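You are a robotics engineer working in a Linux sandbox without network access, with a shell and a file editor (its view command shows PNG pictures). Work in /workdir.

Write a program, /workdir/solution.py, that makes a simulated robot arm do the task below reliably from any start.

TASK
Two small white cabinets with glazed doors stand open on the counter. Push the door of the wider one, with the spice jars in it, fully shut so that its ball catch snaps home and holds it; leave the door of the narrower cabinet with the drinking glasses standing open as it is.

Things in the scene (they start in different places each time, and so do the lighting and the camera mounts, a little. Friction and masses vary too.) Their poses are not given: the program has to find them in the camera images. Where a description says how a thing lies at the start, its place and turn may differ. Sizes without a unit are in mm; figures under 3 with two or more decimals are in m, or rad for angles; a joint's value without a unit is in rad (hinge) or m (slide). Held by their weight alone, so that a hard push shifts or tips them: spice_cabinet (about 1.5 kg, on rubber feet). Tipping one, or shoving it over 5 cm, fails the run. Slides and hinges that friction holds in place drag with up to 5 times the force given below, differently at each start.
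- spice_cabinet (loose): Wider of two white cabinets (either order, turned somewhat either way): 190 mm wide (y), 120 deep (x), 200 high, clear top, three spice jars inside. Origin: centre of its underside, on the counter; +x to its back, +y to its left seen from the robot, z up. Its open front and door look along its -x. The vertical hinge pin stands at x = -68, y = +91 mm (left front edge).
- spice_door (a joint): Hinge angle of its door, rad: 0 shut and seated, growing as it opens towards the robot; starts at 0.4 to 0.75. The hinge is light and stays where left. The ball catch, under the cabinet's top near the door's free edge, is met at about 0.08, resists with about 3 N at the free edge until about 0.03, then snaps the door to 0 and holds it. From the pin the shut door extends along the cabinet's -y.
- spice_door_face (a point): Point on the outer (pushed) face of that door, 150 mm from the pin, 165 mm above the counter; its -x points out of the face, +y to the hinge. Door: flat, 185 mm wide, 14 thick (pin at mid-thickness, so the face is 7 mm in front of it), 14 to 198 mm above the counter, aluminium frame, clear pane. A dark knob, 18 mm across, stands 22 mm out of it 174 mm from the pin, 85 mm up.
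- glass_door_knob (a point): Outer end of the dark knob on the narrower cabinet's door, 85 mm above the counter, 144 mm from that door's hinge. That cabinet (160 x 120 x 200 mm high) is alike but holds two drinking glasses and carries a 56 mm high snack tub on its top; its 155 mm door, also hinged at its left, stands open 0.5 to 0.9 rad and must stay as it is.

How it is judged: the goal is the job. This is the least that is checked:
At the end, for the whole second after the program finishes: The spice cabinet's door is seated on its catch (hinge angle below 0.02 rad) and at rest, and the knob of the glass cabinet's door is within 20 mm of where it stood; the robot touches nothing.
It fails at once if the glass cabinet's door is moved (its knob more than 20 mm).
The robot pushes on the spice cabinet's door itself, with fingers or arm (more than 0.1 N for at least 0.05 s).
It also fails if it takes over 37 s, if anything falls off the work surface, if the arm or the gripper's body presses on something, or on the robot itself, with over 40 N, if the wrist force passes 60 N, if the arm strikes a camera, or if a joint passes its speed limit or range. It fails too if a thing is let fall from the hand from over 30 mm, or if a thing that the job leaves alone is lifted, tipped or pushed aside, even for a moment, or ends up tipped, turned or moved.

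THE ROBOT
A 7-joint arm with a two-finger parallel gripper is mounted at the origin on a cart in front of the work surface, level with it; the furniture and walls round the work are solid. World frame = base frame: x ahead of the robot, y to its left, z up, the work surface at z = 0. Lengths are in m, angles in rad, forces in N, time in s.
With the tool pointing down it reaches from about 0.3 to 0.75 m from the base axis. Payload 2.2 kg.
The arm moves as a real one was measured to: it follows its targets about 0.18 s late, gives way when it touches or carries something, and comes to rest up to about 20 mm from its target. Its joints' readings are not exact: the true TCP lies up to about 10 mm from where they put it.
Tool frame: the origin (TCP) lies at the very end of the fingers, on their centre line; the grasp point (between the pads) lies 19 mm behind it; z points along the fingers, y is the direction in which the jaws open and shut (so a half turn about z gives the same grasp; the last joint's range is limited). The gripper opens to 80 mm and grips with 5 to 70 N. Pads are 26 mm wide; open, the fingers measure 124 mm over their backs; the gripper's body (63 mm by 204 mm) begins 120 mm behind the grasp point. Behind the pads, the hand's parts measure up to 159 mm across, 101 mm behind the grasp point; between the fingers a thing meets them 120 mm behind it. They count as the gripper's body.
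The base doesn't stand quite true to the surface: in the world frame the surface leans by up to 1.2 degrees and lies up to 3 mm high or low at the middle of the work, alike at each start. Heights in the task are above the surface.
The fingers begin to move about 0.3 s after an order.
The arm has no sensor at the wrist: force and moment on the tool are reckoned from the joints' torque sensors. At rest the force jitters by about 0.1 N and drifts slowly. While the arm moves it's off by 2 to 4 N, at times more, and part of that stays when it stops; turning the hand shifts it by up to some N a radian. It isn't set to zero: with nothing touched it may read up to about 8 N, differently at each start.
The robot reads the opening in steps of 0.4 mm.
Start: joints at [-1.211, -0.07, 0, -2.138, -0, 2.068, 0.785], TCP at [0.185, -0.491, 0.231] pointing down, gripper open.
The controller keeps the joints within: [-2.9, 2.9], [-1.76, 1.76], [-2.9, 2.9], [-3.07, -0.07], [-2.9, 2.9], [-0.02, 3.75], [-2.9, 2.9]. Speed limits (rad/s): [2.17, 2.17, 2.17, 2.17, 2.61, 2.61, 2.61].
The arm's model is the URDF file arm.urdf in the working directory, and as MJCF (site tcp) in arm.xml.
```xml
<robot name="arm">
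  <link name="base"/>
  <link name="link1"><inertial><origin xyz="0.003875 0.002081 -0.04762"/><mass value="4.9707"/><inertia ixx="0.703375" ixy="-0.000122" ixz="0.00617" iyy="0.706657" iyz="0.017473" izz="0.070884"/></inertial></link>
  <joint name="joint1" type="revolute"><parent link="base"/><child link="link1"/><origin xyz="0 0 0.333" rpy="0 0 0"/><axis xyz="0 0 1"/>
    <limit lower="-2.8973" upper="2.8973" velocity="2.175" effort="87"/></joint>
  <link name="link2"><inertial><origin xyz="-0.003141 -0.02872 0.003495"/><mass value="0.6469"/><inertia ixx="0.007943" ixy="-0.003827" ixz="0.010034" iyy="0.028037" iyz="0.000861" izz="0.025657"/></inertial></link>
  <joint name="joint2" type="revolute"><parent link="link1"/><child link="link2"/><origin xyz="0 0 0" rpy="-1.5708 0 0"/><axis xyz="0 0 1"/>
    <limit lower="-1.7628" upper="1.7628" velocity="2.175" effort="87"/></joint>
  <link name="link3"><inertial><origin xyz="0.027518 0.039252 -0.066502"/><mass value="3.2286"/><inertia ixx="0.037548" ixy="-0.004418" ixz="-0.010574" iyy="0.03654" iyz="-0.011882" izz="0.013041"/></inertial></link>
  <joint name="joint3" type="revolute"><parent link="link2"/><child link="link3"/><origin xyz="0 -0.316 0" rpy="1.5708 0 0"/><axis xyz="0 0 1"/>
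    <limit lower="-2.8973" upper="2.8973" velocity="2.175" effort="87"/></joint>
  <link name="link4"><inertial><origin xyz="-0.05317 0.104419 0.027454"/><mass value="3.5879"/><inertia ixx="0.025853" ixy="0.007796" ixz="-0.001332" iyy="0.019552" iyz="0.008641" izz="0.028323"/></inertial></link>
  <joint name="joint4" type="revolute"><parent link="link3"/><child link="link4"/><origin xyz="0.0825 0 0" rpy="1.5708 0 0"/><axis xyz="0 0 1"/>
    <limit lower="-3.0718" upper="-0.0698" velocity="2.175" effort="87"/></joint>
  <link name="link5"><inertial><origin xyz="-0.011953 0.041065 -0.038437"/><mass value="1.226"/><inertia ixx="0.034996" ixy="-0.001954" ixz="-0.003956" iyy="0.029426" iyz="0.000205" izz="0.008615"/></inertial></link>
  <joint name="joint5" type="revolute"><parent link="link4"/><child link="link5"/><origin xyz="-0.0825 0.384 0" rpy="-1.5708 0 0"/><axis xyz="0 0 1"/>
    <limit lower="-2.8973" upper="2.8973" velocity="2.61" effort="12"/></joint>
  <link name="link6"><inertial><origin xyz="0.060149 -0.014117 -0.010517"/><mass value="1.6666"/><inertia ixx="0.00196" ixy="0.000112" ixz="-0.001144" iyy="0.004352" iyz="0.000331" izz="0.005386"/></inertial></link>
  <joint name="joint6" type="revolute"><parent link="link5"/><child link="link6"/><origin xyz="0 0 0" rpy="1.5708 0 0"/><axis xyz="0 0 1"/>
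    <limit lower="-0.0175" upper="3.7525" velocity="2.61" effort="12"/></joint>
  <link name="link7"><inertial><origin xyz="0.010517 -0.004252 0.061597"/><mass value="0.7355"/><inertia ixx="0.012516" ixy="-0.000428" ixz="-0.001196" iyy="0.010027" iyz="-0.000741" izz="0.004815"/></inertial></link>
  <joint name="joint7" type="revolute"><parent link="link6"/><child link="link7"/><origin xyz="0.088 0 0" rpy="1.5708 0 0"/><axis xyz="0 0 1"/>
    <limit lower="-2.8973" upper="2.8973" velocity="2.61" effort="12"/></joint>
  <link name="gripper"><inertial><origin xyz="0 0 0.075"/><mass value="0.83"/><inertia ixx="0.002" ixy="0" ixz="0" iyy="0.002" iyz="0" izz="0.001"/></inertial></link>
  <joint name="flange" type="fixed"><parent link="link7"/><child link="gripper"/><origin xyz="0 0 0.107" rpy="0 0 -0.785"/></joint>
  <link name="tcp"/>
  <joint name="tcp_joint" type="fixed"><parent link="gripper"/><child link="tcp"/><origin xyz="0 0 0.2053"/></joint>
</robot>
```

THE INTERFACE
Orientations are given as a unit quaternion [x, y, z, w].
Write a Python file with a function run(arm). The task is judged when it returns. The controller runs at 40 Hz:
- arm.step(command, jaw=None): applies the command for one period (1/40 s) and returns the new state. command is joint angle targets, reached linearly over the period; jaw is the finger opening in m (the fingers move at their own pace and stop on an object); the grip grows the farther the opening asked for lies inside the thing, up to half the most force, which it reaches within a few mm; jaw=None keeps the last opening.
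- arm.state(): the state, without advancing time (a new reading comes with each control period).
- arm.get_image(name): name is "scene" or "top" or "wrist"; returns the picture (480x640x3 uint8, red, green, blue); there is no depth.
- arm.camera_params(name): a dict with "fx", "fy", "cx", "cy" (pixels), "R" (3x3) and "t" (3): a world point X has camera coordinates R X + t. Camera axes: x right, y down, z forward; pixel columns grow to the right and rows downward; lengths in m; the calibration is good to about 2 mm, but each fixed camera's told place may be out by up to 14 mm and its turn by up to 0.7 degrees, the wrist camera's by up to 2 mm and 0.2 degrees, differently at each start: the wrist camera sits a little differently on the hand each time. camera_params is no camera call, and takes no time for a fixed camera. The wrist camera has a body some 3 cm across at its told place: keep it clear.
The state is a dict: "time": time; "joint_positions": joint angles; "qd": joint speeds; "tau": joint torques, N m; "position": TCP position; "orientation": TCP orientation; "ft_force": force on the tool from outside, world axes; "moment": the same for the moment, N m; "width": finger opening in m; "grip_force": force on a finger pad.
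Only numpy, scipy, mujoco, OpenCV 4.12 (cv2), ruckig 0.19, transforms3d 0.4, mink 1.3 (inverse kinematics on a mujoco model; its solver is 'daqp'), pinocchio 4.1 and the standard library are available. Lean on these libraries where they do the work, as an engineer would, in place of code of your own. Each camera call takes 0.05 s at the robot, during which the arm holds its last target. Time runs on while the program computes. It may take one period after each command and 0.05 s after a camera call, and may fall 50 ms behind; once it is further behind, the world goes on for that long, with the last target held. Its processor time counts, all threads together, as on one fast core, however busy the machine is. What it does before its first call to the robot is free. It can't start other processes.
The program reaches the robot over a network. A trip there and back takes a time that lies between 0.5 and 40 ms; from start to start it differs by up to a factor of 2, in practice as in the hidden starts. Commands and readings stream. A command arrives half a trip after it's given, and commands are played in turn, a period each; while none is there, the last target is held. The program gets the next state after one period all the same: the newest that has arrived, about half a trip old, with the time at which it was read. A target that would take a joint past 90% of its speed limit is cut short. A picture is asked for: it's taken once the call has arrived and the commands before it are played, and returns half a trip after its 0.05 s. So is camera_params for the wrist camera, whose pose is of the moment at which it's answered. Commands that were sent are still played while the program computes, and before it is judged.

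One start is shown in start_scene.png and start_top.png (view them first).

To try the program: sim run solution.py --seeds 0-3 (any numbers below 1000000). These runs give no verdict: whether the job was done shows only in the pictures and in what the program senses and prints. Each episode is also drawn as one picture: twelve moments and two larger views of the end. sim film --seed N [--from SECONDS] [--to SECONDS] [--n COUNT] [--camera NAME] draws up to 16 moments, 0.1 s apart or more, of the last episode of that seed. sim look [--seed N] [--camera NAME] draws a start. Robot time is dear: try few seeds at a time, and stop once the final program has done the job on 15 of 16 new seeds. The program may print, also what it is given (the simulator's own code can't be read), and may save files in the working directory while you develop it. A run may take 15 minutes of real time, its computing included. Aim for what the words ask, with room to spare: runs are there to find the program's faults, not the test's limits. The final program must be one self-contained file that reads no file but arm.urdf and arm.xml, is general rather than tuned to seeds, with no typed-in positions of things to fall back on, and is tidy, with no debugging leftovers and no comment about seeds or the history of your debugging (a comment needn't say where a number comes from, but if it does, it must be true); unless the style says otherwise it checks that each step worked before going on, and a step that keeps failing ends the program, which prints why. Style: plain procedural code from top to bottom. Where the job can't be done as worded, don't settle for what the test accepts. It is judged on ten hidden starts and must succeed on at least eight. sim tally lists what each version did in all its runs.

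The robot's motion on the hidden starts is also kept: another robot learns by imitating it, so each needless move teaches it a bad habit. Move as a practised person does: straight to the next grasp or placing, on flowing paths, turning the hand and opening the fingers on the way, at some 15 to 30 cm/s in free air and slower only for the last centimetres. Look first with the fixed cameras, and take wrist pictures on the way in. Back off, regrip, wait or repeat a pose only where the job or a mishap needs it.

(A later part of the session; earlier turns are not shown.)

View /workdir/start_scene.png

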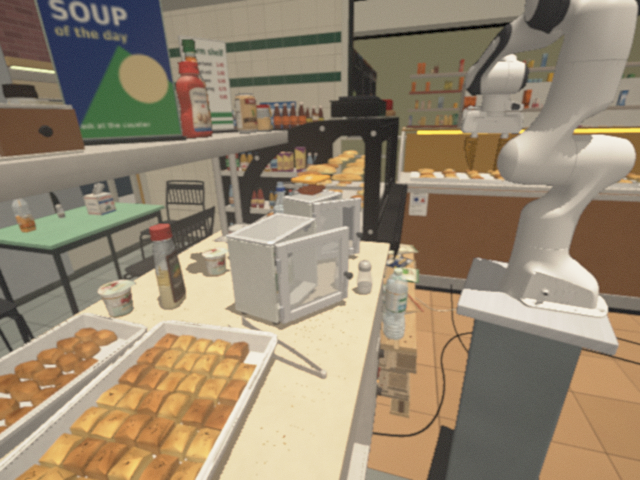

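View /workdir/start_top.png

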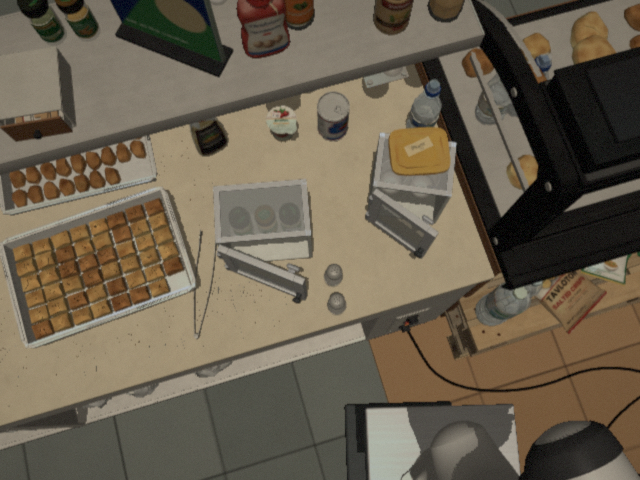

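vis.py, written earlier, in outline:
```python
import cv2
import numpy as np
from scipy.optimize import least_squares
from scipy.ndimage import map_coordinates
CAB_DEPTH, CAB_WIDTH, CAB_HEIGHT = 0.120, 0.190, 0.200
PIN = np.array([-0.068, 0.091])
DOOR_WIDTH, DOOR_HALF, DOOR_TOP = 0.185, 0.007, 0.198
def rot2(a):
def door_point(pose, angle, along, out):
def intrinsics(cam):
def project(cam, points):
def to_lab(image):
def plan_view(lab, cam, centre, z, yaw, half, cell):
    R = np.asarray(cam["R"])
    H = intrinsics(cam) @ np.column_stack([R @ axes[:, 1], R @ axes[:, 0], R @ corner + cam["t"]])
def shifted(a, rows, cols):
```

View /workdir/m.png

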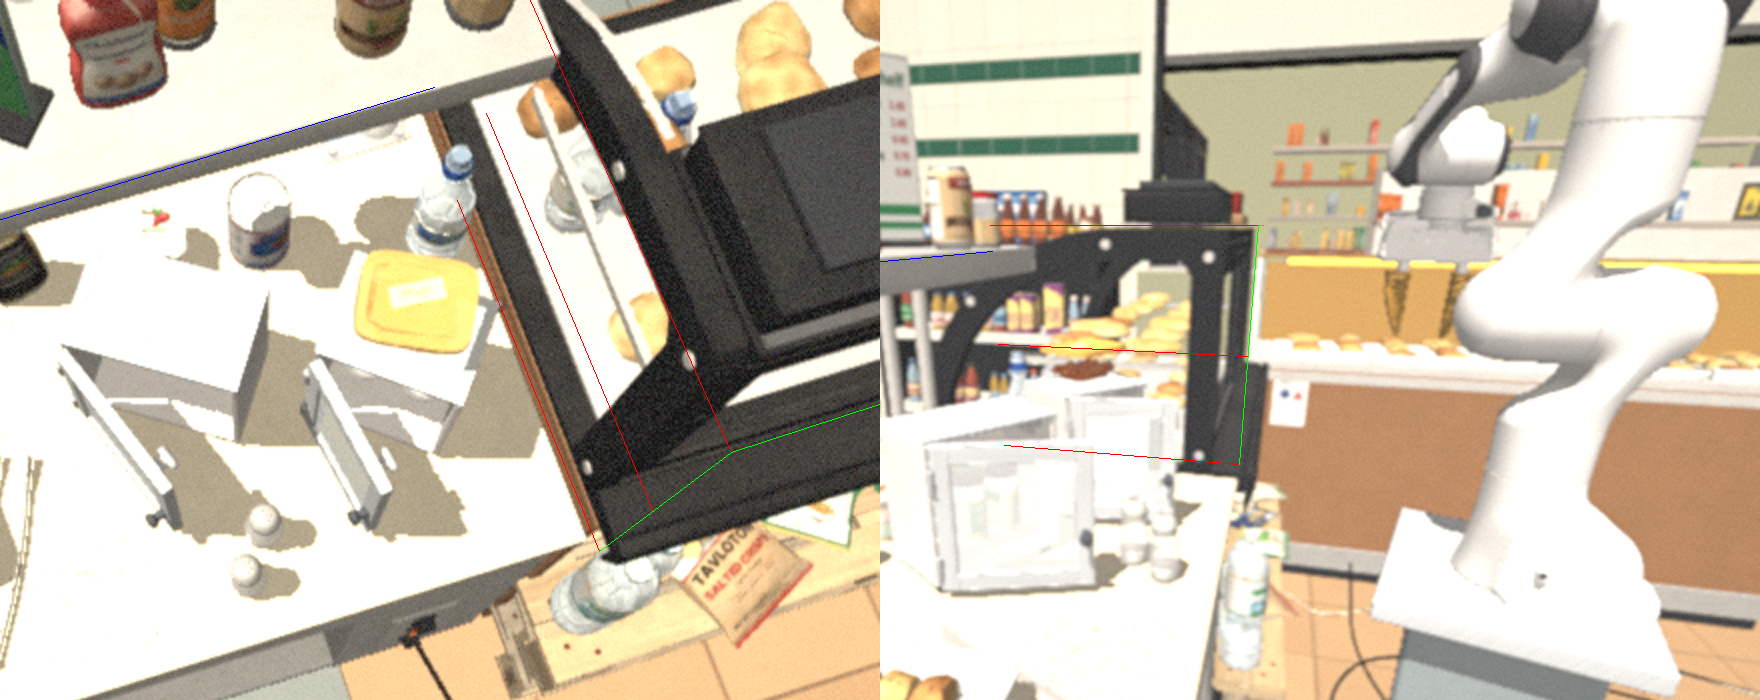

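```bash
cd /workdir; cat >> vis.py <<'E'


def edge_response(lab, cam, a, b, count=24, reach=1.5):
    """Mean contrast (0..1) across the world segments a-b; any leading dimensions."""
    pa, pb = project(cam, a), project(cam, b)
    d = pb - pa
    normal = (d[..., ::-1] * [1, -1] / np.linalg.norm(d, axis=-1, keepdims=True))[..., None, :]
    p = pa[..., None, :] + np.linspace(0.08, 0.92, count)[:, None] * d[..., None, :]
    step = np.linalg.norm(sample(lab, p + reach * normal) - sample(lab, p - reach * normal), axis=-1)
    step = np.nan_to_num(step)
    return (step / (step + 15)).mean(axis=-1)


def sample(lab, pixels):
    grid = pixels.reshape(-1, pixels.shape[-2], 2).astype(np.float32)
    values = cv2.remap(lab, grid, None, cv2.INTER_LINEAR, borderValue=(np.nan,) * 3)
    return values.reshape(pixels.shape[:-1] + (3,))


def door_search(lab, cam, pose, angles):
    seg = np.array([[[np.append(door_point(pose, a, s, o), pose[2]-0.002) for s in (0.02, DOOR_WIDTH)] for o in (-DOOR_HALF, DOOR_HALF)] for a in angles])
    r = edge_response(lab, cam, seg[:, :, 0], seg[:, :, 1]).prod(axis=1) ** .5
    return angles[r.argmax()], r.max()
E
cat > mot.py <<'E'
import mujoco, mink, pickle, time
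from scipy.interpolate import CubicSpline
from scipy.spatial.transform import Rotation
DT=0.025
def hand_rotation(heading, tilt):
    return Rotation.from_euler("ZYZ", [heading, np.pi - tilt, np.pi/2]).as_matrix()
def run(arm):
    cv2.setNumThreads(1)
    model=mujoco.MjModel.from_xml_path('arm.xml'); cfg=mink.Configuration(model)
    task=mink.FrameTask('tcp','site',1.0,0.3); post=mink.PostureTask(model,[1e-3,1e-3,2e-2,1e-3,1e-3,1e-3,1e-3])
    im=arm.get_image('top'); c=arm.camera_params('top'); lab=to_lab(im)
    log={'top':(im,c),'s':[],'pics':[]}
    f=search_top(lab,c,np.array([0.58,0.2]),0.42,np.arange(-.72,.73,.04),0.003)
    pose=max(f,key=lambda a:a[0])[1]
    ang,_=door_search(lab,c,pose,np.arange(.3,.86,.01)); print(pose,ang); log['pose']=(pose,ang)
    st=arm.state(); q=np.array(st['joint_positions']); cfg.update(q); post.set_target(q)
    R=Rotation.from_quat(st['orientation']).as_matrix()
    h0=np.arctan2(R[1,1],R[0,1])
    print('R',R.round(2),hand_rotation(h0,0).round(2),h0)
    p0=np.r_[st['position'],h0,0]
    look=np.r_[door_point(pose,ang,.17,.04),0.31,pose[3]-ang/2,0.2]
    az=(np.arctan2(p0[1],p0[0])+np.arctan2(look[1],look[0]))/2
    via=np.r_[.32*np.cos(az),.32*np.sin(az),.30,(h0+look[3])/2,0]
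    def go(P,T):
        sp=CubicSpline(T,P,bc_type='clamped')
        for t in np.arange(DT,T[-1]+.6,DT):
            p=sp(min(t,T[-1]))
            task.set_target(mink.SE3.from_rotation_and_translation(mink.SO3.from_matrix(hand_rotation(p[3],p[4])),p[:3]))
            for _ in range(2): cfg.integrate_inplace(mink.solve_ik(cfg,[task,post],DT,'daqp',1e-6),DT)
            s=arm.step(cfg.q.copy(),0.0); log['s'].append((p,cfg.q.copy(),s))
        log['pics'].append((arm.get_image('wrist'),arm.camera_params('wrist'),arm.state()))
    d1=np.linalg.norm(via[:3]-p0[:3]);d2=np.linalg.norm(via[:3]-look[:3])
    go([p0,via,look],np.cumsum([0,d1/.2,d2/.2]))
    low=np.r_[door_point(pose,ang,.17,.06),0.14,pose[3]-ang/2,0.2]
    go([look,low],[0,1.5])
    pickle.dump(log,open(f'/workdir/data/mot{time.time():.2f}.pkl','wb'))
E
cat vis.py mot.py > exp1.py; python -c "
import numpy as np
from scipy.spatial.transform import Rotation as R
print(R.from_euler('ZYZ',[0,np.pi-.3,np.pi/2]).as_matrix().round(2))
print(R.from_quat([ 0.8222,-0.5691,-0.0013,-0.0009]).as_matrix().round(2))"
```

```text
[[-0.    0.96  0.3 ]
 [ 1.    0.    0.  ]
 [-0.    0.3  -0.96]]
[[ 0.35 -0.94 -0.  ]
 [-0.94 -0.35  0.  ]
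 [-0.   -0.   -1.  ]]
```

```bash
cd /workdir; sim run exp1.py --seeds 2-4; cat > t4.py <<'E'
import pickle,glob,numpy as np,cv2
np.set_printoptions(precision=3,suppress=True,linewidth=200)
out=[]
for f in sorted(glob.glob('data/mot*.pkl')):
    L=pickle.load(open(f,'rb'))
    print(f)
    for p,q,s in L['s'][::12]: print(round(s['time'],2),p,((s['position']-p[:3])*1000).round(1),((s['joint_positions']-q)*1000).round(0),s['ft_force'].round(1))
    out.append(np.vstack([p[0][:,:,::-1] for p in L['pics']]))
cv2.imwrite('m.png',np.hstack(out))
E
python t4.py
```

View /workdir/m.png

```text
seed 2: ran (9.07 s, 0.4 s of it while the program computed)
  peaks (forces smoothed over 0.04 s; joint_speed as a share of its limit): {'wrist_N': 0.76, 'joint_speed': 0.45}
  printed:
    [ 0.65663896  0.31682239  0.2        -0.32      ] 0.6500000000000004
    R [[ 0.35 -0.94 -0.  ]
     [-0.94 -0.35  0.  ]
     [-0.   -0.   -1.  ]] [[ 0.35 -0.94 -0.  ]
     [-0.94 -0.35 -0.  ]
     [-0.    0.   -1.  ]] -2.7818228787765946
seed 3: ran (7.48 s, 0.29 s of it while the program computed)
  peaks (forces smoothed over 0.04 s; joint_speed as a share of its limit): {'wrist_N': 0.83, 'joint_speed': 0.46}
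  printed:
    [0.58086066 0.1497182  0.2        0.32      ] 0.4300000000000001
    R [[ 0.35 -0.94 -0.  ]
     [-0.94 -0.35  0.  ]
     [-0.   -0.   -1.  ]] [[ 0.35 -0.94 -0.  ]
     [-0.94 -0.35 -0.  ]
     [-0.    0.   -1.  ]] -2.7817969239708598
seed 4: ran (9.04 s, 0.3 s of it while the program computed)
  peaks (forces smoothed over 0.04 s; joint_speed as a share of its limit): {'wrist_N': 0.75, 'joint_speed': 0.45}
  printed:
    [ 0.65157469  0.37989459  0.2        -0.16      ] 0.5900000000000003
    R [[ 0.35 -0.94 -0.  ]
     [-0.94 -0.35  0.  ]
     [-0.    0.   -1.  ]] [[ 0.35 -0.94 -0.  ]
     [-0.94 -0.35 -0.  ]
     [-0.    0.   -1.  ]] -2.7818336944172053
seed 2 drawn, picture: /workdir/pics/film_9_2.png
seed 3 drawn, picture: /workdir/pics/film_9_3.png
seed 4 drawn, picture: /workdir/pics/film_9_4.png
3 run
data/mot1799220960.00.pkl
0.38 [ 0.184 -0.49   0.23  -2.781 -0.   ] [ 0.  -0.1 -0. ] [-0.  3.  0.  4. -0. -4.  0.] [1.9 1.  2. ]
0.68 [ 0.186 -0.473  0.235 -2.719 -0.006] [ -2.1 -15.2  -7.3] [-11.  53.   0.  43.  -7.   2.  52.] [ 1.7 -0.2  1.8]
0.97 [ 0.192 -0.43   0.246 -2.558 -0.018] [ -3.4 -39.8 -16.4] [-28. 126.   0.  92. -20.  28. 109.] [ 1.9 -0.6 -1.1]
1.27 [ 0.204 -0.369  0.261 -2.311 -0.029] [ -6.5 -52.3 -15.7] [-52. 153.   0. 104. -24.  44. 139.] [0.7 0.5 0.1]
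1.57 [ 0.223 -0.296  0.278 -1.989 -0.032] [ -9.8 -57.7 -13.9] [-92. 156.   1.  91. -15.  56. 143.] [-0.5  0.2  0.5]
1.88 [ 0.25  -0.216  0.293 -1.606 -0.019] [-13.1 -57.8 -11.4] [-144.  130.    3.   63.   -1.   51.  129.] [ 2.   0.4 -1. ]
2.17 [ 0.289 -0.138  0.303 -1.173  0.016] [-16.1 -50.6  -8. ] [-184.   68.    6.   26.   24.   17.  120.] [-1.2 -0.5 -0. ]
2.48 [ 0.335 -0.066  0.309 -0.724  0.07 ] [-24.3 -38.4  -5.7] [-163.    0.    6.   -3.   35.  -41.  147.] [ 0.2 -0.8 -0.9]
2.77 [ 0.379 -0.007  0.311 -0.319  0.129] [-31.5 -28.4  -2.4] [-99. -60.   6. -31.  21. -70. 179.] [ 0.9 -0.6  0.9]
3.08 [ 0.414  0.034  0.311 -0.022  0.178] [-29.  -19.8  -5.6] [-46. -73.   6. -53.  -3. -50. 165.] [-0.3 -0.2 -0.3]
3.38 [0.429 0.05  0.31  0.104 0.2  ] [-15.7 -10.8  -6.7] [-14. -40.   6. -40. -22. -16.  89.] [-0.7 -1.5 -0.9]
3.67 [0.429 0.05  0.31  0.105 0.2  ] [-7.6 -4.8 -7.5] [ -5. -14.   6. -26. -17.   0.  31.] [-1.1 -2.  -0.6]
3.98 [0.429 0.05  0.31  0.105 0.2  ] [-7.2 -4.8 -7. ] [ -5. -14.   6. -25. -17.   1.  27.] [-1.1 -1.5 -0.4]
4.34 [0.427 0.05  0.292 0.105 0.2  ] [-4.7 -4.9 10.3] [ -6. -14.   6.  20. -17. -44.  26.] [-1.7 -1.7 -0.1]
4.64 [0.422 0.051 0.25  0.105 0.2  ] [ 1.3 -4.6 29.2] [ -8. -13.   7.  71. -16. -93.  22.] [-1.   0.2  1.1]
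4.94 [0.416 0.052 0.2   0.105 0.2  ] [ 2.2 -4.2 31.1] [ -10.  -28.    7.   68.  -14. -107.   17.] [-1.1 -1.5 -0.3]
5.24 [0.411 0.052 0.158 0.105 0.2  ] [ 0.5 -3.8 24.2] [-10. -42.   7.  42. -12. -94.  12.] [ 0.6  0.2 -0.8]
5.54 [0.409 0.052 0.14  0.105 0.2  ] [-2.5 -3.4  6.6] [-10. -19.   7.  10. -10. -41.   9.] [ 1.1 -1.2 -1. ]
5.84 [0.409 0.052 0.14  0.105 0.2  ] [-3.6 -3.2 -2.2] [ -9.   1.   7.   1. -10. -15.   9.] [ 2.  -1.4  0.4]
data/mot1799220964.13.pkl
0.48 [ 0.184 -0.49   0.23  -2.782 -0.   ] [-0.  -0.1 -0. ] [-0.  3.  0.  4.  0. -4.  0.] [-0.2 -0.7 -5.2]
0.78 [ 0.188 -0.477  0.233 -2.745 -0.003] [ -4.1 -11.2  -5.3] [-14.  38.   0.  31.  -3.  -1.  23.] [-0.  -1.  -5.1]
1.08 [ 0.198 -0.444  0.24  -2.655 -0.008] [ -5.5 -30.6 -13.2] [-30.  99.  -0.  76.  -9.  12.  55.] [-0.4 -3.1 -3.7]
1.38 [ 0.213 -0.394  0.251 -2.519 -0.014] [ -6.9 -44.  -13.6] [-48. 127.  -0.  92. -15.  30.  68.] [ 1.2 -1.1 -5.8]
1.68 [ 0.232 -0.33   0.264 -2.348 -0.018] [ -9.2 -51.9 -13. ] [-73. 141.   0.  92. -20.  41.  65.] [-1.3 -2.  -5.7]
1.98 [ 0.255 -0.256  0.277 -2.153 -0.019] [ -9.9 -56.5 -12.1] [-106.  139.    1.   77.  -17.   50.   46.] [ 0.9 -0.7 -5.7]
2.28 [ 0.28  -0.175  0.289 -1.942 -0.014] [-10.2 -58.1 -10.5] [-146.  109.    3.   48.  -12.   48.   13.] [-0.2 -0.1 -5.3]
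2.58 [ 0.307 -0.091  0.299 -1.727 -0.001] [-10.8 -58.1  -8.9] [-181.   51.    4.   10.    0.   32.  -50.] [-0.6  0.  -5.8]
2.88 [ 0.334 -0.006  0.307 -1.515  0.021] [-12.5 -51.9 -10. ] [-182.  -24.    3.  -40.   22.   15.  -63.] [-0.8  0.6 -7. ]
3.18 [ 0.361  0.076  0.311 -1.314  0.05 ] [-26.3 -47.1  -8.1] [-152. -118.    3. -100.   39.  -10.  -45.] [-0.  -0.6 -4. ]
3.48 [ 0.387  0.153  0.313 -1.13   0.084] [-28.2 -47.4  -5.7] [-116. -144.    3. -127.   42.   -7.  -22.] [-0.9 -0.9 -4.5]
3.78 [ 0.41   0.222  0.314 -0.967  0.118] [-26.2 -44.4  -6. ] [ -84. -133.    3. -134.   42.    3.   -2.] [-1.4  1.3 -4. ]
4.08 [ 0.43   0.28   0.313 -0.832  0.15 ] [-23.9 -38.3  -5.8] [ -56. -115.    3. -129.   36.    9.   30.] [ 0.1 -0.  -4.5]
4.38 [ 0.445  0.325  0.312 -0.729  0.176] [-20.8 -29.9  -6.2] [ -36.  -91.    3. -112.   30.   11.   46.] [ 1.1  0.6 -4.2]
4.68 [ 0.455  0.353  0.31  -0.665  0.194] [-16.1 -19.7  -6.8] [-21. -61.   3. -84.  23.  11.  39.] [-1.2 -0.1 -4. ]
4.98 [ 0.458  0.361  0.31  -0.645  0.2  ] [-10.3  -6.6  -7.7] [ -7. -25.   3. -45.  16.  11.  27.] [-0.4  0.5 -5.4]
5.28 [ 0.458  0.361  0.31  -0.645  0.2  ] [-7.2 -2.  -7.6] [ -3. -11.   3. -29.  13.  11.  21.] [-0.9  0.3 -5.3]
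5.65 [ 0.458  0.362  0.31  -0.645  0.2  ] [-7.  -1.7 -7. ] [ -3. -11.   3. -28.  13.  10.  20.] [-1.3  0.7 -5.1]
5.95 [ 0.457  0.363  0.29  -0.645  0.2  ] [-5.5 -3.6 11.5] [ -6. -16.   3.  14.  17. -37.   7.] [-1.6  0.8 -4.4]
6.25 [ 0.454  0.368  0.246 -0.645  0.2  ] [-0.5 -2.1 28.2] [ -9. -15.   3.  58.  24. -78. -23.] [ 0.2  0.2 -4.8]
6.55 [ 0.45   0.373  0.196 -0.645  0.2  ] [ 0.9 -2.4 28.5] [-11. -22.   3.  52.  30. -81. -48.] [-2.2 -0.1 -5.4]
6.85 [ 0.448  0.377  0.155 -0.645  0.2  ] [-0.4 -2.3 20.2] [ -9. -22.   3.  31.  30. -61. -46.] [-0.4  0.7 -5.1]
7.15 [ 0.447  0.378  0.14  -0.645  0.2  ] [-2.1 -1.3  1.7] [ -7.   1.   3.  12.  23. -23. -33.] [-1.8  1.  -5.1]
7.45 [ 0.447  0.378  0.14  -0.645  0.2  ] [-2.5 -0.6 -4.5] [ -6.  11.   3.   8.  21. -11. -29.] [-3.4  1.2 -4.4]
data/mot1799220966.57.pkl
0.38 [ 0.184 -0.49   0.23  -2.782 -0.   ] [-0.  -0.1 -0. ] [-0.  3. -0.  4. -0. -4.  0.] [-6.1 -1.2 -1.4]
0.68 [ 0.188 -0.477  0.233 -2.743 -0.002] [ -4.2 -11.   -5.2] [-14.  37.  -0.  30.  -3.  -1.  25.] [-6.3  0.1 -1.5]
0.98 [ 0.198 -0.444  0.24  -2.646 -0.007] [ -5.5 -30.2 -13. ] [-30.  97.  -0.  75.  -8.  11.  60.] [-3.6 -0.2 -1.5]
1.28 [ 0.213 -0.395  0.251 -2.5   -0.013] [ -7.  -43.6 -13.5] [-47. 125.  -0.  91. -15.  29.  74.] [-4.  -0.8 -0.9]
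1.58 [ 0.233 -0.332  0.263 -2.318 -0.018] [ -9.1 -51.5 -12.9] [-72. 139.   0.  91. -19.  40.  73.] [-5.2 -2.3 -1.4]
1.88 [ 0.255 -0.258  0.276 -2.109 -0.019] [ -9.8 -56.2 -12. ] [-105.  138.    1.   77.  -17.   50.   56.] [-4.1 -1.9 -1. ]
2.18 [ 0.28  -0.178  0.288 -1.883 -0.014] [ -9.9 -58.1 -10.6] [-144.  111.    3.   50.  -12.   48.   27.] [-3.4 -0.9  0.1]
2.48 [ 0.306 -0.093  0.299 -1.653 -0.002] [ -9.9 -57.6  -9. ] [-177.   55.    4.   13.   -1.   33.  -24.] [-2.2 -1.1 -1.1]
2.78 [ 0.332 -0.008  0.306 -1.426  0.018] [-11.2 -53.3  -9.7] [-183.  -16.    4.  -34.   19.   16.  -53.] [-1.7 -1.8 -0.6]
3.08 [ 0.358  0.075  0.311 -1.211  0.046] [-24.8 -47.6  -8.5] [-155. -109.    3.  -94.   38.  -12.  -39.] [-1.8 -1.2 -1.3]
3.38 [ 0.382  0.154  0.313 -1.013  0.078] [-27.2 -48.2  -5.8] [-120. -140.    3. -122.   41.  -11.  -17.] [ 1.2 -0.7 -1.1]
3.68 [ 0.404  0.225  0.314 -0.837  0.111] [-25.4 -45.7  -6. ] [ -87. -132.    3. -130.   40.   -2.    9.] [ 0.1  0.  -1.6]
3.98 [ 0.423  0.286  0.313 -0.688  0.143] [-23.5 -40.   -5.9] [ -58. -116.    3. -127.   35.    4.   46.] [ 0.3  0.2 -0.6]
4.28 [ 0.439  0.335  0.312 -0.571  0.17 ] [-20.6 -32.7  -6.1] [ -38.  -94.    3. -114.   30.    7.   52.] [ 0.  -0.8 -1.7]
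4.58 [ 0.449  0.368  0.311 -0.492  0.19 ] [-16.7 -23.3  -6.6] [-24. -68.   3. -90.  24.   8.  44.] [-0.1  1.5 -1. ]
4.88 [ 0.454  0.383  0.31  -0.457  0.2  ] [-12.1 -11.6  -7.3] [-11. -35.   3. -56.  18.   7.  32.] [ 0.7  0.8 -0.4]
5.18 [ 0.454  0.383  0.31  -0.455  0.2  ] [-8.  -3.1 -7.7] [ -3. -12.   3. -29.  14.   7.  21.] [ 0.3  1.8 -1.5]
5.48 [ 0.454  0.383  0.31  -0.455  0.2  ] [-7.4 -2.7 -7.1] [ -3. -11.   3. -27.  14.   7.  20.] [ 0.3  1.7 -1.1]
5.85 [ 0.453  0.384  0.297 -0.455  0.2  ] [-6.4 -3.6  5.1] [ -5. -14.   3.  -0.  16. -23.  11.] [ 0.3  1.4 -0.7]
6.15 [ 0.449  0.388  0.258 -0.455  0.2  ] [-0.7 -1.9 26.3] [ -8. -12.   3.  56.  24. -74. -15.] [ 0.7  0.3 -1.6]
6.45 [ 0.445  0.392  0.208 -0.455  0.2  ] [ 1.6 -1.7 29. ] [-11. -18.   3.  58.  31. -83. -47.] [-0.1  0.8 -0.5]
6.75 [ 0.441  0.395  0.163 -0.455  0.2  ] [ 0.7 -2.  23.1] [ -9. -22.   3.  38.  32. -69. -49.] [1.8 0.  0.1]
7.05 [ 0.439  0.397  0.141 -0.455  0.2  ] [-1.2 -1.5  7.1] [ -7.  -6.   3.  17.  26. -34. -38.] [ 0.2  0.4 -0.6]
7.35 [ 0.439  0.397  0.14  -0.455  0.2  ] [-2.4 -0.8 -4.6] [ -6.  11.   3.   9.  22. -12. -30.] [1.9 0.6 0. ]
7.65 [ 0.439  0.397  0.14  -0.455  0.2  ] [-2.2 -0.6 -4.5] [ -6.  11.   3.   9.  22. -11. -30.] [ 1.8  0.7 -0.5]
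```

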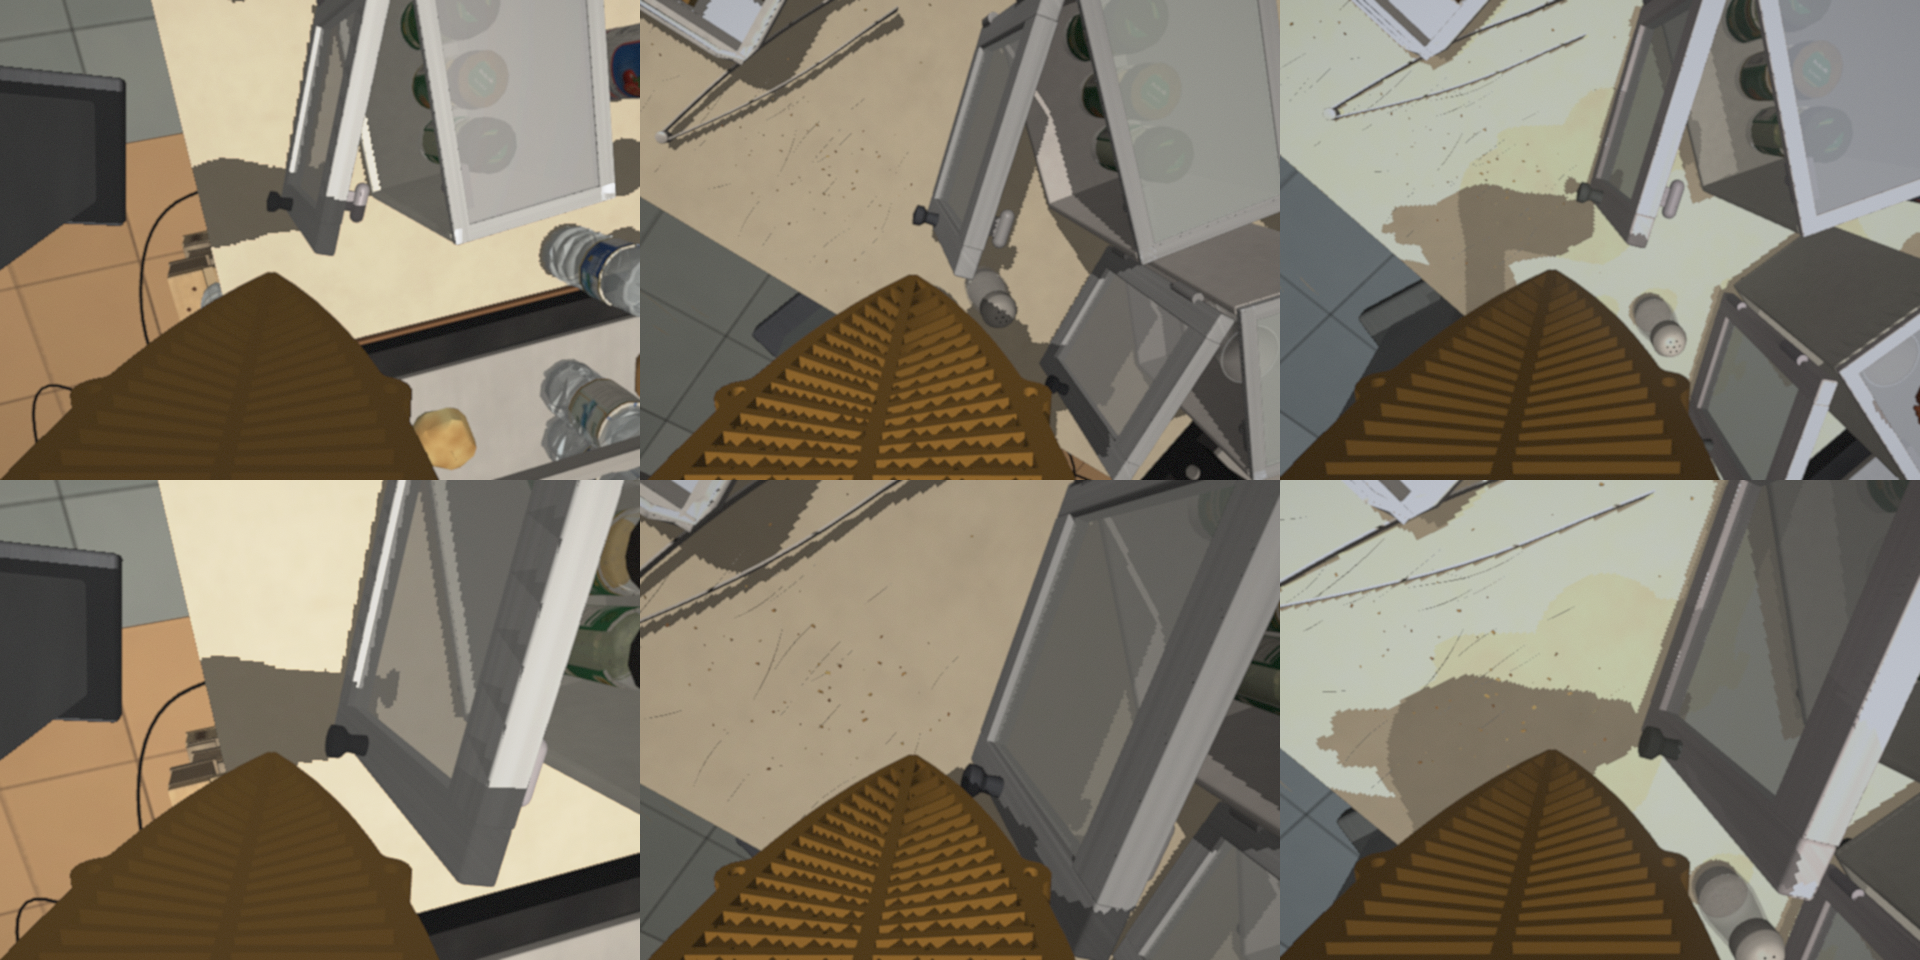

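```bash
cd /workdir; cat > t5.py <<'E'
import pickle,glob,numpy as np,cv2
from scipy.spatial.transform import Rotation
np.set_printoptions(precision=4,suppress=True,linewidth=200)
L=pickle.load(open(sorted(glob.glob('data/mot*.pkl'))[0],'rb'))
im,c,s=L['pics'][1]
Rt=Rotation.from_quat(s['orientation']).as_matrix(); R=np.array(c['R']); C=-R.T@c['t']
Ct=Rt.T@(C-s['position']); Rc=Rt.T@R.T; print(Ct,Rc,s['width'])
hsv=cv2.cvtColor(im,cv2.COLOR_RGB2HSV); m=(hsv[...,1]>140)
for v in list(range(272,300,4))+list(range(300,480,15)):
    u=np.where(m[v])[0]
    if len(u)==0: continue
    o=[]
    for X in (0.006,0.013):
      for uu in (u.min(),u.max()):
        d=Rc@[(uu-c['cx'])/c['fx'],(v-c['cy'])/c['fy'],1]; o.append(((Ct+d*(X-Ct[0])/d[0])[1:]*1000).round(1))
    print(v,u.min(),u.max(),*o)
E
python t5.py
```

View /workdir/pics/film_9_3.png

```text
[ 0.0771  0.0172 -0.1854] [[ 0.0003 -0.9652 -0.2615]
 [ 1.      0.0005 -0.0007]
 [ 0.0008 -0.2615  0.9652]] 0.000352
276 261 279 [-5.6 11.2] [ 2.1 11.2] [-3.4 -8.2] [ 3.6 -8.2]
280 252 286 [-8.9  6.3] [5.3 6.3] [ -6.3 -12.6] [  6.5 -12.6]
284 245 292 [-11.1   1.6] [8.1 1.6] [ -8.4 -16.8] [  9.  -16.8]
288 237 296 [-13.7  -2.9] [ 9.9 -2.9] [-10.7 -20.9] [ 10.6 -20.8]
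292 230 302 [-15.8  -7.2] [12.4 -7.1] [-12.6 -24.7] [ 12.8 -24.7]
296 222 307 [-18.2 -11.3] [ 14.4 -11.3] [-14.7 -28.4] [ 14.7 -28.4]
300 216 312 [-19.7 -15.2] [ 16.3 -15.2] [-16.1 -32. ] [ 16.4 -32. ]
315 192 329 [-25.5 -28.7] [ 22.3 -28.6] [-21.3 -44.1] [ 21.8 -44.1]
330 169 343 [-30.1 -40.4] [ 26.5 -40.3] [-25.5 -54.7] [ 25.6 -54.6]
345 149 357 [-33.3 -50.6] [ 30.2 -50.5] [-28.3 -63.9] [ 28.9 -63.8]
360 130 369 [-35.8 -59.6] [ 32.9 -59.5] [-30.6 -72. ] [ 31.4 -71.9]
375 111 380 [-38.  -67.7] [ 35.  -67.6] [-32.6 -79.3] [ 33.3 -79.2]
390 73 409 [-44.9 -74.9] [ 41.6 -74.8] [-38.8 -85.7] [ 39.2 -85.7]
405 73 409 [-41.8 -81.3] [ 40.3 -81.2] [-36.  -91.6] [ 38.1 -91.5]
420 61 408 [-41.8 -87.2] [ 39.  -87.1] [-36.  -96.9] [ 36.9 -96.8]
435 46 417 [-42.5 -92.5] [ 40.  -92.4] [ -36.6 -101.7] [  37.8 -101.6]
450 30 424 [-43.3 -97.4] [ 40.5 -97.3] [ -37.3 -106. ] [  38.2 -106. ]
465 15 431 [ -43.8 -101.8] [  41.  -101.7] [ -37.8 -110.1] [  38.6 -110. ]
```

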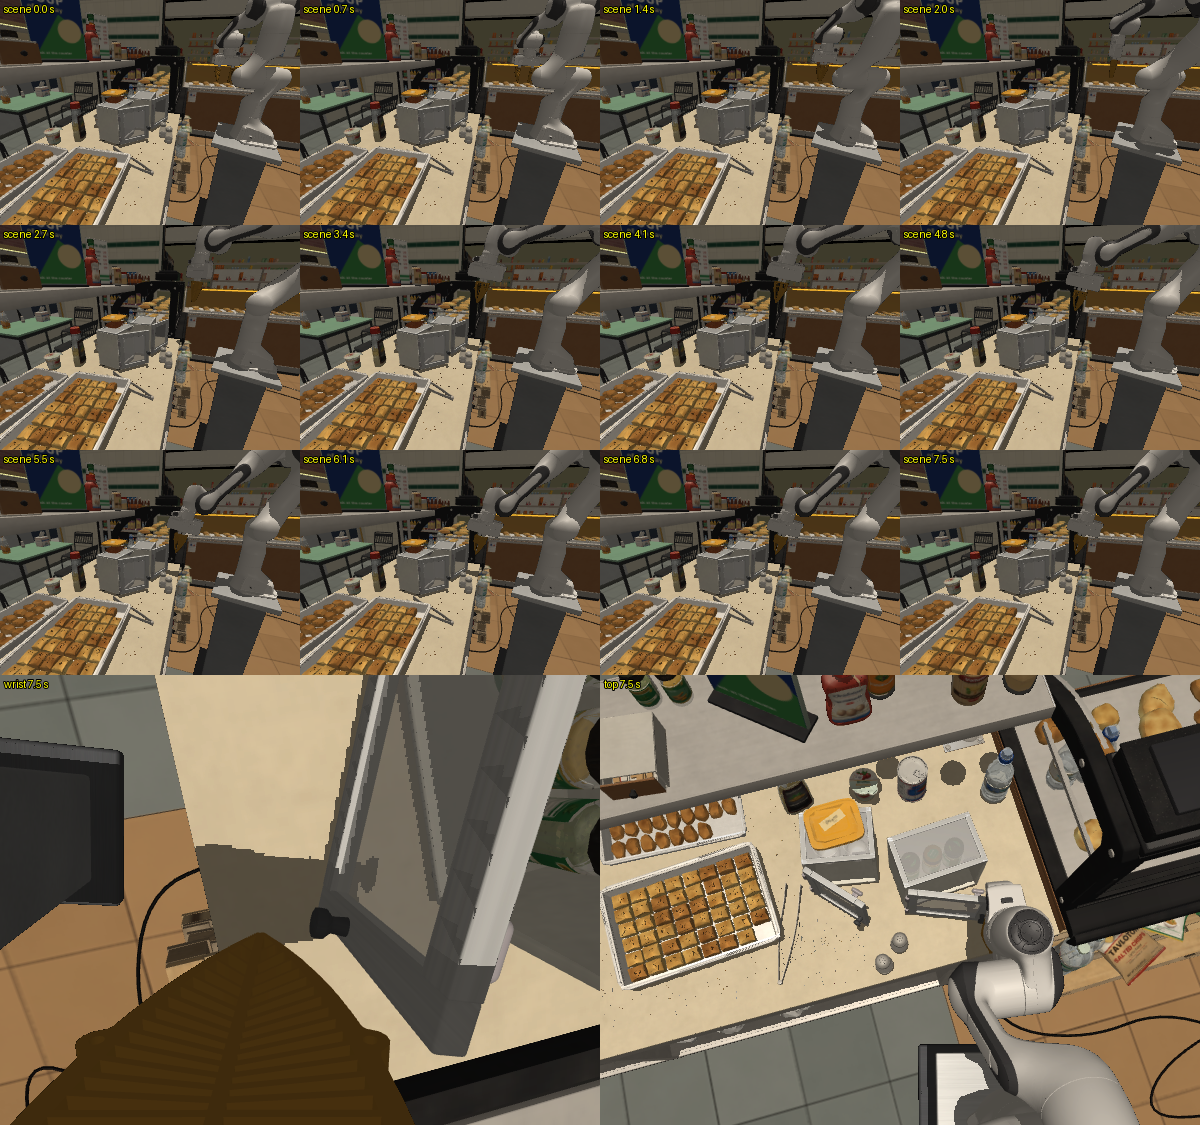

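```bash
cd /workdir; cat > fit.py <<'E'
from vis import *
RIM=0.011
FINGER = np.array([[0.002, 0.0], [0.012, 0.022], [0.022, 0.044], [0.031, 0.072]])

def outline():
    """Short pieces of the edges seen from above: end points, and whether each is on the door."""
    pieces, on_door = [], []
    for hx, hy, door in ((CAB_DEPTH/2, CAB_WIDTH/2, False), (CAB_DEPTH/2-RIM, CAB_WIDTH/2-RIM, False)):
        c = np.array([[-hx,-hy],[-hx,hy],[hx,hy],[hx,-hy]])
        for a,b,n in zip(c,np.roll(c,-1,0),(6,4,6,4)):
            p=np.linspace(a,b,n+1); pieces+=list(zip(p,p[1:])); on_door+=[False]*n
    c=np.array([[-DOOR_HALF,0],[-DOOR_HALF,-DOOR_WIDTH],[DOOR_HALF,-DOOR_WIDTH],[DOOR_HALF,0]])
    for a,b,n in zip(c,c[1:],(6,1,6)):
        p=np.linspace(a,b,n+1); pieces+=list(zip(p,p[1:])); on_door+=[True]*n
    return np.array(pieces),np.array(on_door)
PIECES,ON_DOOR=outline()

def place(pose):
    local=np.where(ON_DOOR[:,None,None],PIN+PIECES@rot2(-pose[4]).T,PIECES)
    xy=pose[:2]+local@rot2(pose[3]).T
    z=pose[2]+np.where(ON_DOOR,DOOR_TOP,CAB_HEIGHT)
    return np.concatenate([xy,np.broadcast_to(z[:,None,None],(len(z),2,1))],axis=2)

def profiles(lab,cam,pose,reach):
    ends=project(cam,place(pose))
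    d=ends[:,1]-ends[:,0]
    normal=d[:,::-1]*[1,-1]/np.linalg.norm(d,axis=1,keepdims=True)
    jac=np.stack([((project(cam,place(pose+1e-4*e))-ends).mean(axis=1)*normal).sum(axis=1)/1e-4 for e in np.eye(5)],axis=1)
    n=int(np.abs(jac*reach).sum(axis=1).clip(0,150).max())+4
    off=np.arange(-n-1,n+2)
    p=ends[:,None,0]+np.linspace(.1,.9,10)[:,None]*d[:,None]
    v=sample(lab,p[:,:,None]+off[:,None]*normal[:,None,None])
    g=np.linalg.norm((v[:,:,2:]-v[:,:,:-2]).mean(axis=1),axis=-1)
    return g,jac,n

def snap(lab,cam,pose,reach,counts):
    g,jac,n=profiles(lab,cam,pose,reach)
    c=np.where(np.isnan(g),0.2,g/(g+12)).astype(np.float32)
    c=cv2.dilate(c,np.ones((1,3)))
    grid=np.stack(np.meshgrid(*[np.linspace(-r,r,k) if k>1 else [0] for r,k in zip(reach,counts)]),-1).reshape(-1,5)
    idx=np.clip(np.rint(grid@jac.T).astype(int)+n,0,2*n)
    s=c[np.arange(len(c)),idx].mean(axis=1)
    return pose+grid[s.argmax()],s.max()

def refine(lab,cam,prior,sigma,start,windows=(0.004,0.003,0.002)):
    pose=start
    for w in windows:
        g,jac,n=profiles(lab,cam,pose,np.array([w,w,0,0,0]))
        scale=np.hypot(jac[:,0],jac[:,1])
        off=np.arange(-n,n+1)
        seen=~np.isnan(g).any(axis=1)
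        g=np.nan_to_num(g)
        peak=(g>=np.roll(g,1,1))&(g>=np.roll(g,-1,1))&(np.abs(off)<=np.maximum(w*scale,1.5)[:,None])
        k=(g*peak).argmax(axis=1).clip(1,2*n-1); i=np.arange(len(g))
        l,m,r=g[i,k-1],g[i,k],g[i,k+1]
        shift=off[k]+0.5*(l-r)/np.minimum(l-2*m+r,-1e-6)
        ok=seen&peak[i,k]&(m>4)
        wt=(m/(m+12))[ok]/np.maximum(0.0004*scale[ok],0.3)
        f=lambda d:np.r_[(jac[ok]@d-shift[ok])*wt,(pose+d-prior)/sigma]
        J=np.vstack([jac[ok]*wt[:,None],np.diag(1/sigma)])
        d=least_squares(f,np.zeros(5),lambda d:J,loss='soft_l1',x_scale=sigma,max_nfev=15).x
        pose=pose+d
    res=(jac@d-shift)/scale
    good=ok&(np.abs(res)<np.maximum(0.001,0.7/scale))
    return pose,good,seen,res,ok

def hide_fingers(lab,cam,Rt,pt):
    prof=np.array([[.005,-.002],[.015,.022],[.025,.044],[.043,.086],[.043,.12]])
    P=np.array([[x,s*h,-b] for h,b in prof for s in(-1,1) for x in(-.013,.013)])
    P[:4,0]*=.9
    hull=cv2.convexHull(project(cam,P@Rt.T+pt).astype(np.int32))
    cv2.fillConvexPoly(lab,hull,(np.nan,)*3)
    return lab

def draw(im,cam,pose,good=None,k=1):
    v=cv2.resize(cv2.convertScaleAbs(im[:,:,::-1],alpha=1.2),None,fx=k,fy=k,interpolation=cv2.INTER_CUBIC)
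    for i,e in enumerate((project(cam,place(pose))+.5)*k-.5):
        a,b=e[0]*.75+e[1]*.25,e[0]*.25+e[1]*.75
        cv2.line(v,tuple((a*16).astype(int).tolist()),tuple((b*16).astype(int).tolist()),(0,255,0) if good is None or good[i] else (0,0,255),1,cv2.LINE_AA,4)
    return v
E
cat > t6.py <<'E'
from fit import *
import pickle,glob,time
from scipy.spatial.transform import Rotation
np.set_printoptions(precision=4,suppress=True,linewidth=200)
out=[]
for f in sorted(glob.glob('data/mot*.pkl')):
    L=pickle.load(open(f,'rb'))
    p,a=L['pose']; pose=np.r_[p[:2],0,p[3],a]
    im,c=L['top']; lab=to_lab(im)
    pose,good,seen,res,ok=refine(lab,c,pose,np.array([.01,.01,.01,.05,.05]),pose); print('top',pose,good.sum(),seen.sum())
    col=[draw(im,c,pose,good,3)[330:810,650:1290]]
    im,c,s=L['pics'][0]; t=time.time()
    lab=hide_fingers(to_lab(im),c,Rotation.from_quat(s['orientation']).as_matrix(),s['position'])
    p1,sc=snap(lab,c,pose,np.array([.036,.036,.012,.02,.02]),(29,29,3,3,3))
    p2,good,seen,res,ok=refine(lab,c,pose,np.array([.02,.02,.01,.02,.02]),p1); print('w',p1,sc,p2,good.sum(),seen.sum(),time.time()-t)
    print([(i,round(res[i]*1000,1)) for i in np.where(ok)[0].tolist()].__repr__().replace('np.float64',''))
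    col.append(draw(im,c,p2,good))
    im,c,s=L['pics'][1]
    lab=hide_fingers(to_lab(im),c,Rotation.from_quat(s['orientation']).as_matrix(),s['position'])
    v=draw(im,c,p2); v[np.isnan(lab[...,0])]//=2; col.append(v)
    out.append(np.vstack(col))
cv2.imwrite('m.png',np.hstack(out))
E
python t6.py
```

View /workdir/m.png

```text
top [0.5788 0.152  0.0047 0.3339 0.4409] 51 53
w [0.5788 0.152  0.0047 0.3139 0.4209] 0.49215773 [ 0.5828  0.1499 -0.0012  0.3327  0.4511] 34 36 1.5089118480682373
[(0, (0.0)), (1, (-0.1)), (2, (-0.1)), (3, (-0.1)), (12, (0.6)), (13, (0.1)), (14, (-0.1)), (15, (-0.7)), (16, (-0.7)), (17, (-0.5)), (18, (-0.1)), (19, (0.1)), (20, (0.5)), (21, (0.4)), (22, (0.2)), (23, (0.1)), (24, (0.2)), (32, (0.6)), (33, (0.4)), (34, (-0.0)), (35, (-0.3)), (36, (-0.5)), (37, (-0.1)), (38, (0.1)), (39, (0.4)), (41, (0.1)), (42, (-0.1)), (43, (-0.3)), (44, (-0.4)), (46, (-1.6)), (47, (-0.0)), (48, (-0.3)), (49, (-0.5)), (50, (-0.2)), (51, (-0.5))]
top [ 0.6525  0.3175  0.008  -0.3275  0.6312] 48 53
w [ 0.65    0.3072  0.008  -0.3275  0.6312] 0.43045273 [ 0.6507  0.3055  0.0041 -0.3357  0.6351] 23 28 0.23114347457885742
[(0, (0.2)), (1, (0.1)), (2, (-0.0)), (3, (-0.3)), (4, (-0.4)), (17, (-0.7)), (18, (-0.3)), (19, (0.1)), (20, (0.1)), (21, (0.1)), (22, (0.3)), (23, (0.2)), (24, (1.1)), (32, (0.1)), (41, (-0.0)), (42, (-0.1)), (43, (-0.2)), (44, (-0.2)), (45, (-0.4)), (46, (-1.6)), (47, (-0.6)), (48, (-0.0)), (49, (-0.1)), (50, (-0.2)), (51, (-0.3))]
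top [ 0.6597  0.3812 -0.0193 -0.177   0.5937] 53 53
w [ 0.6751  0.3632 -0.0193 -0.157   0.5937] 0.4178959 [ 0.6758  0.362  -0.0201 -0.1709  0.5923] 21 28 0.0959007740020752
[(0, (-0.8)), (17, (-0.8)), (18, (-0.4)), (19, (-0.2)), (20, (0.2)), (21, (0.1)), (22, (0.0)), (23, (-0.1)), (24, (-0.2)), (37, (0.4)), (38, (0.8)), (39, (1.0)), (41, (0.1)), (42, (0.2)), (43, (0.2)), (44, (0.3)), (45, (0.2)), (47, (0.4)), (48, (0.0)), (49, (0.6)), (50, (0.6)), (51, (0.7))]
```

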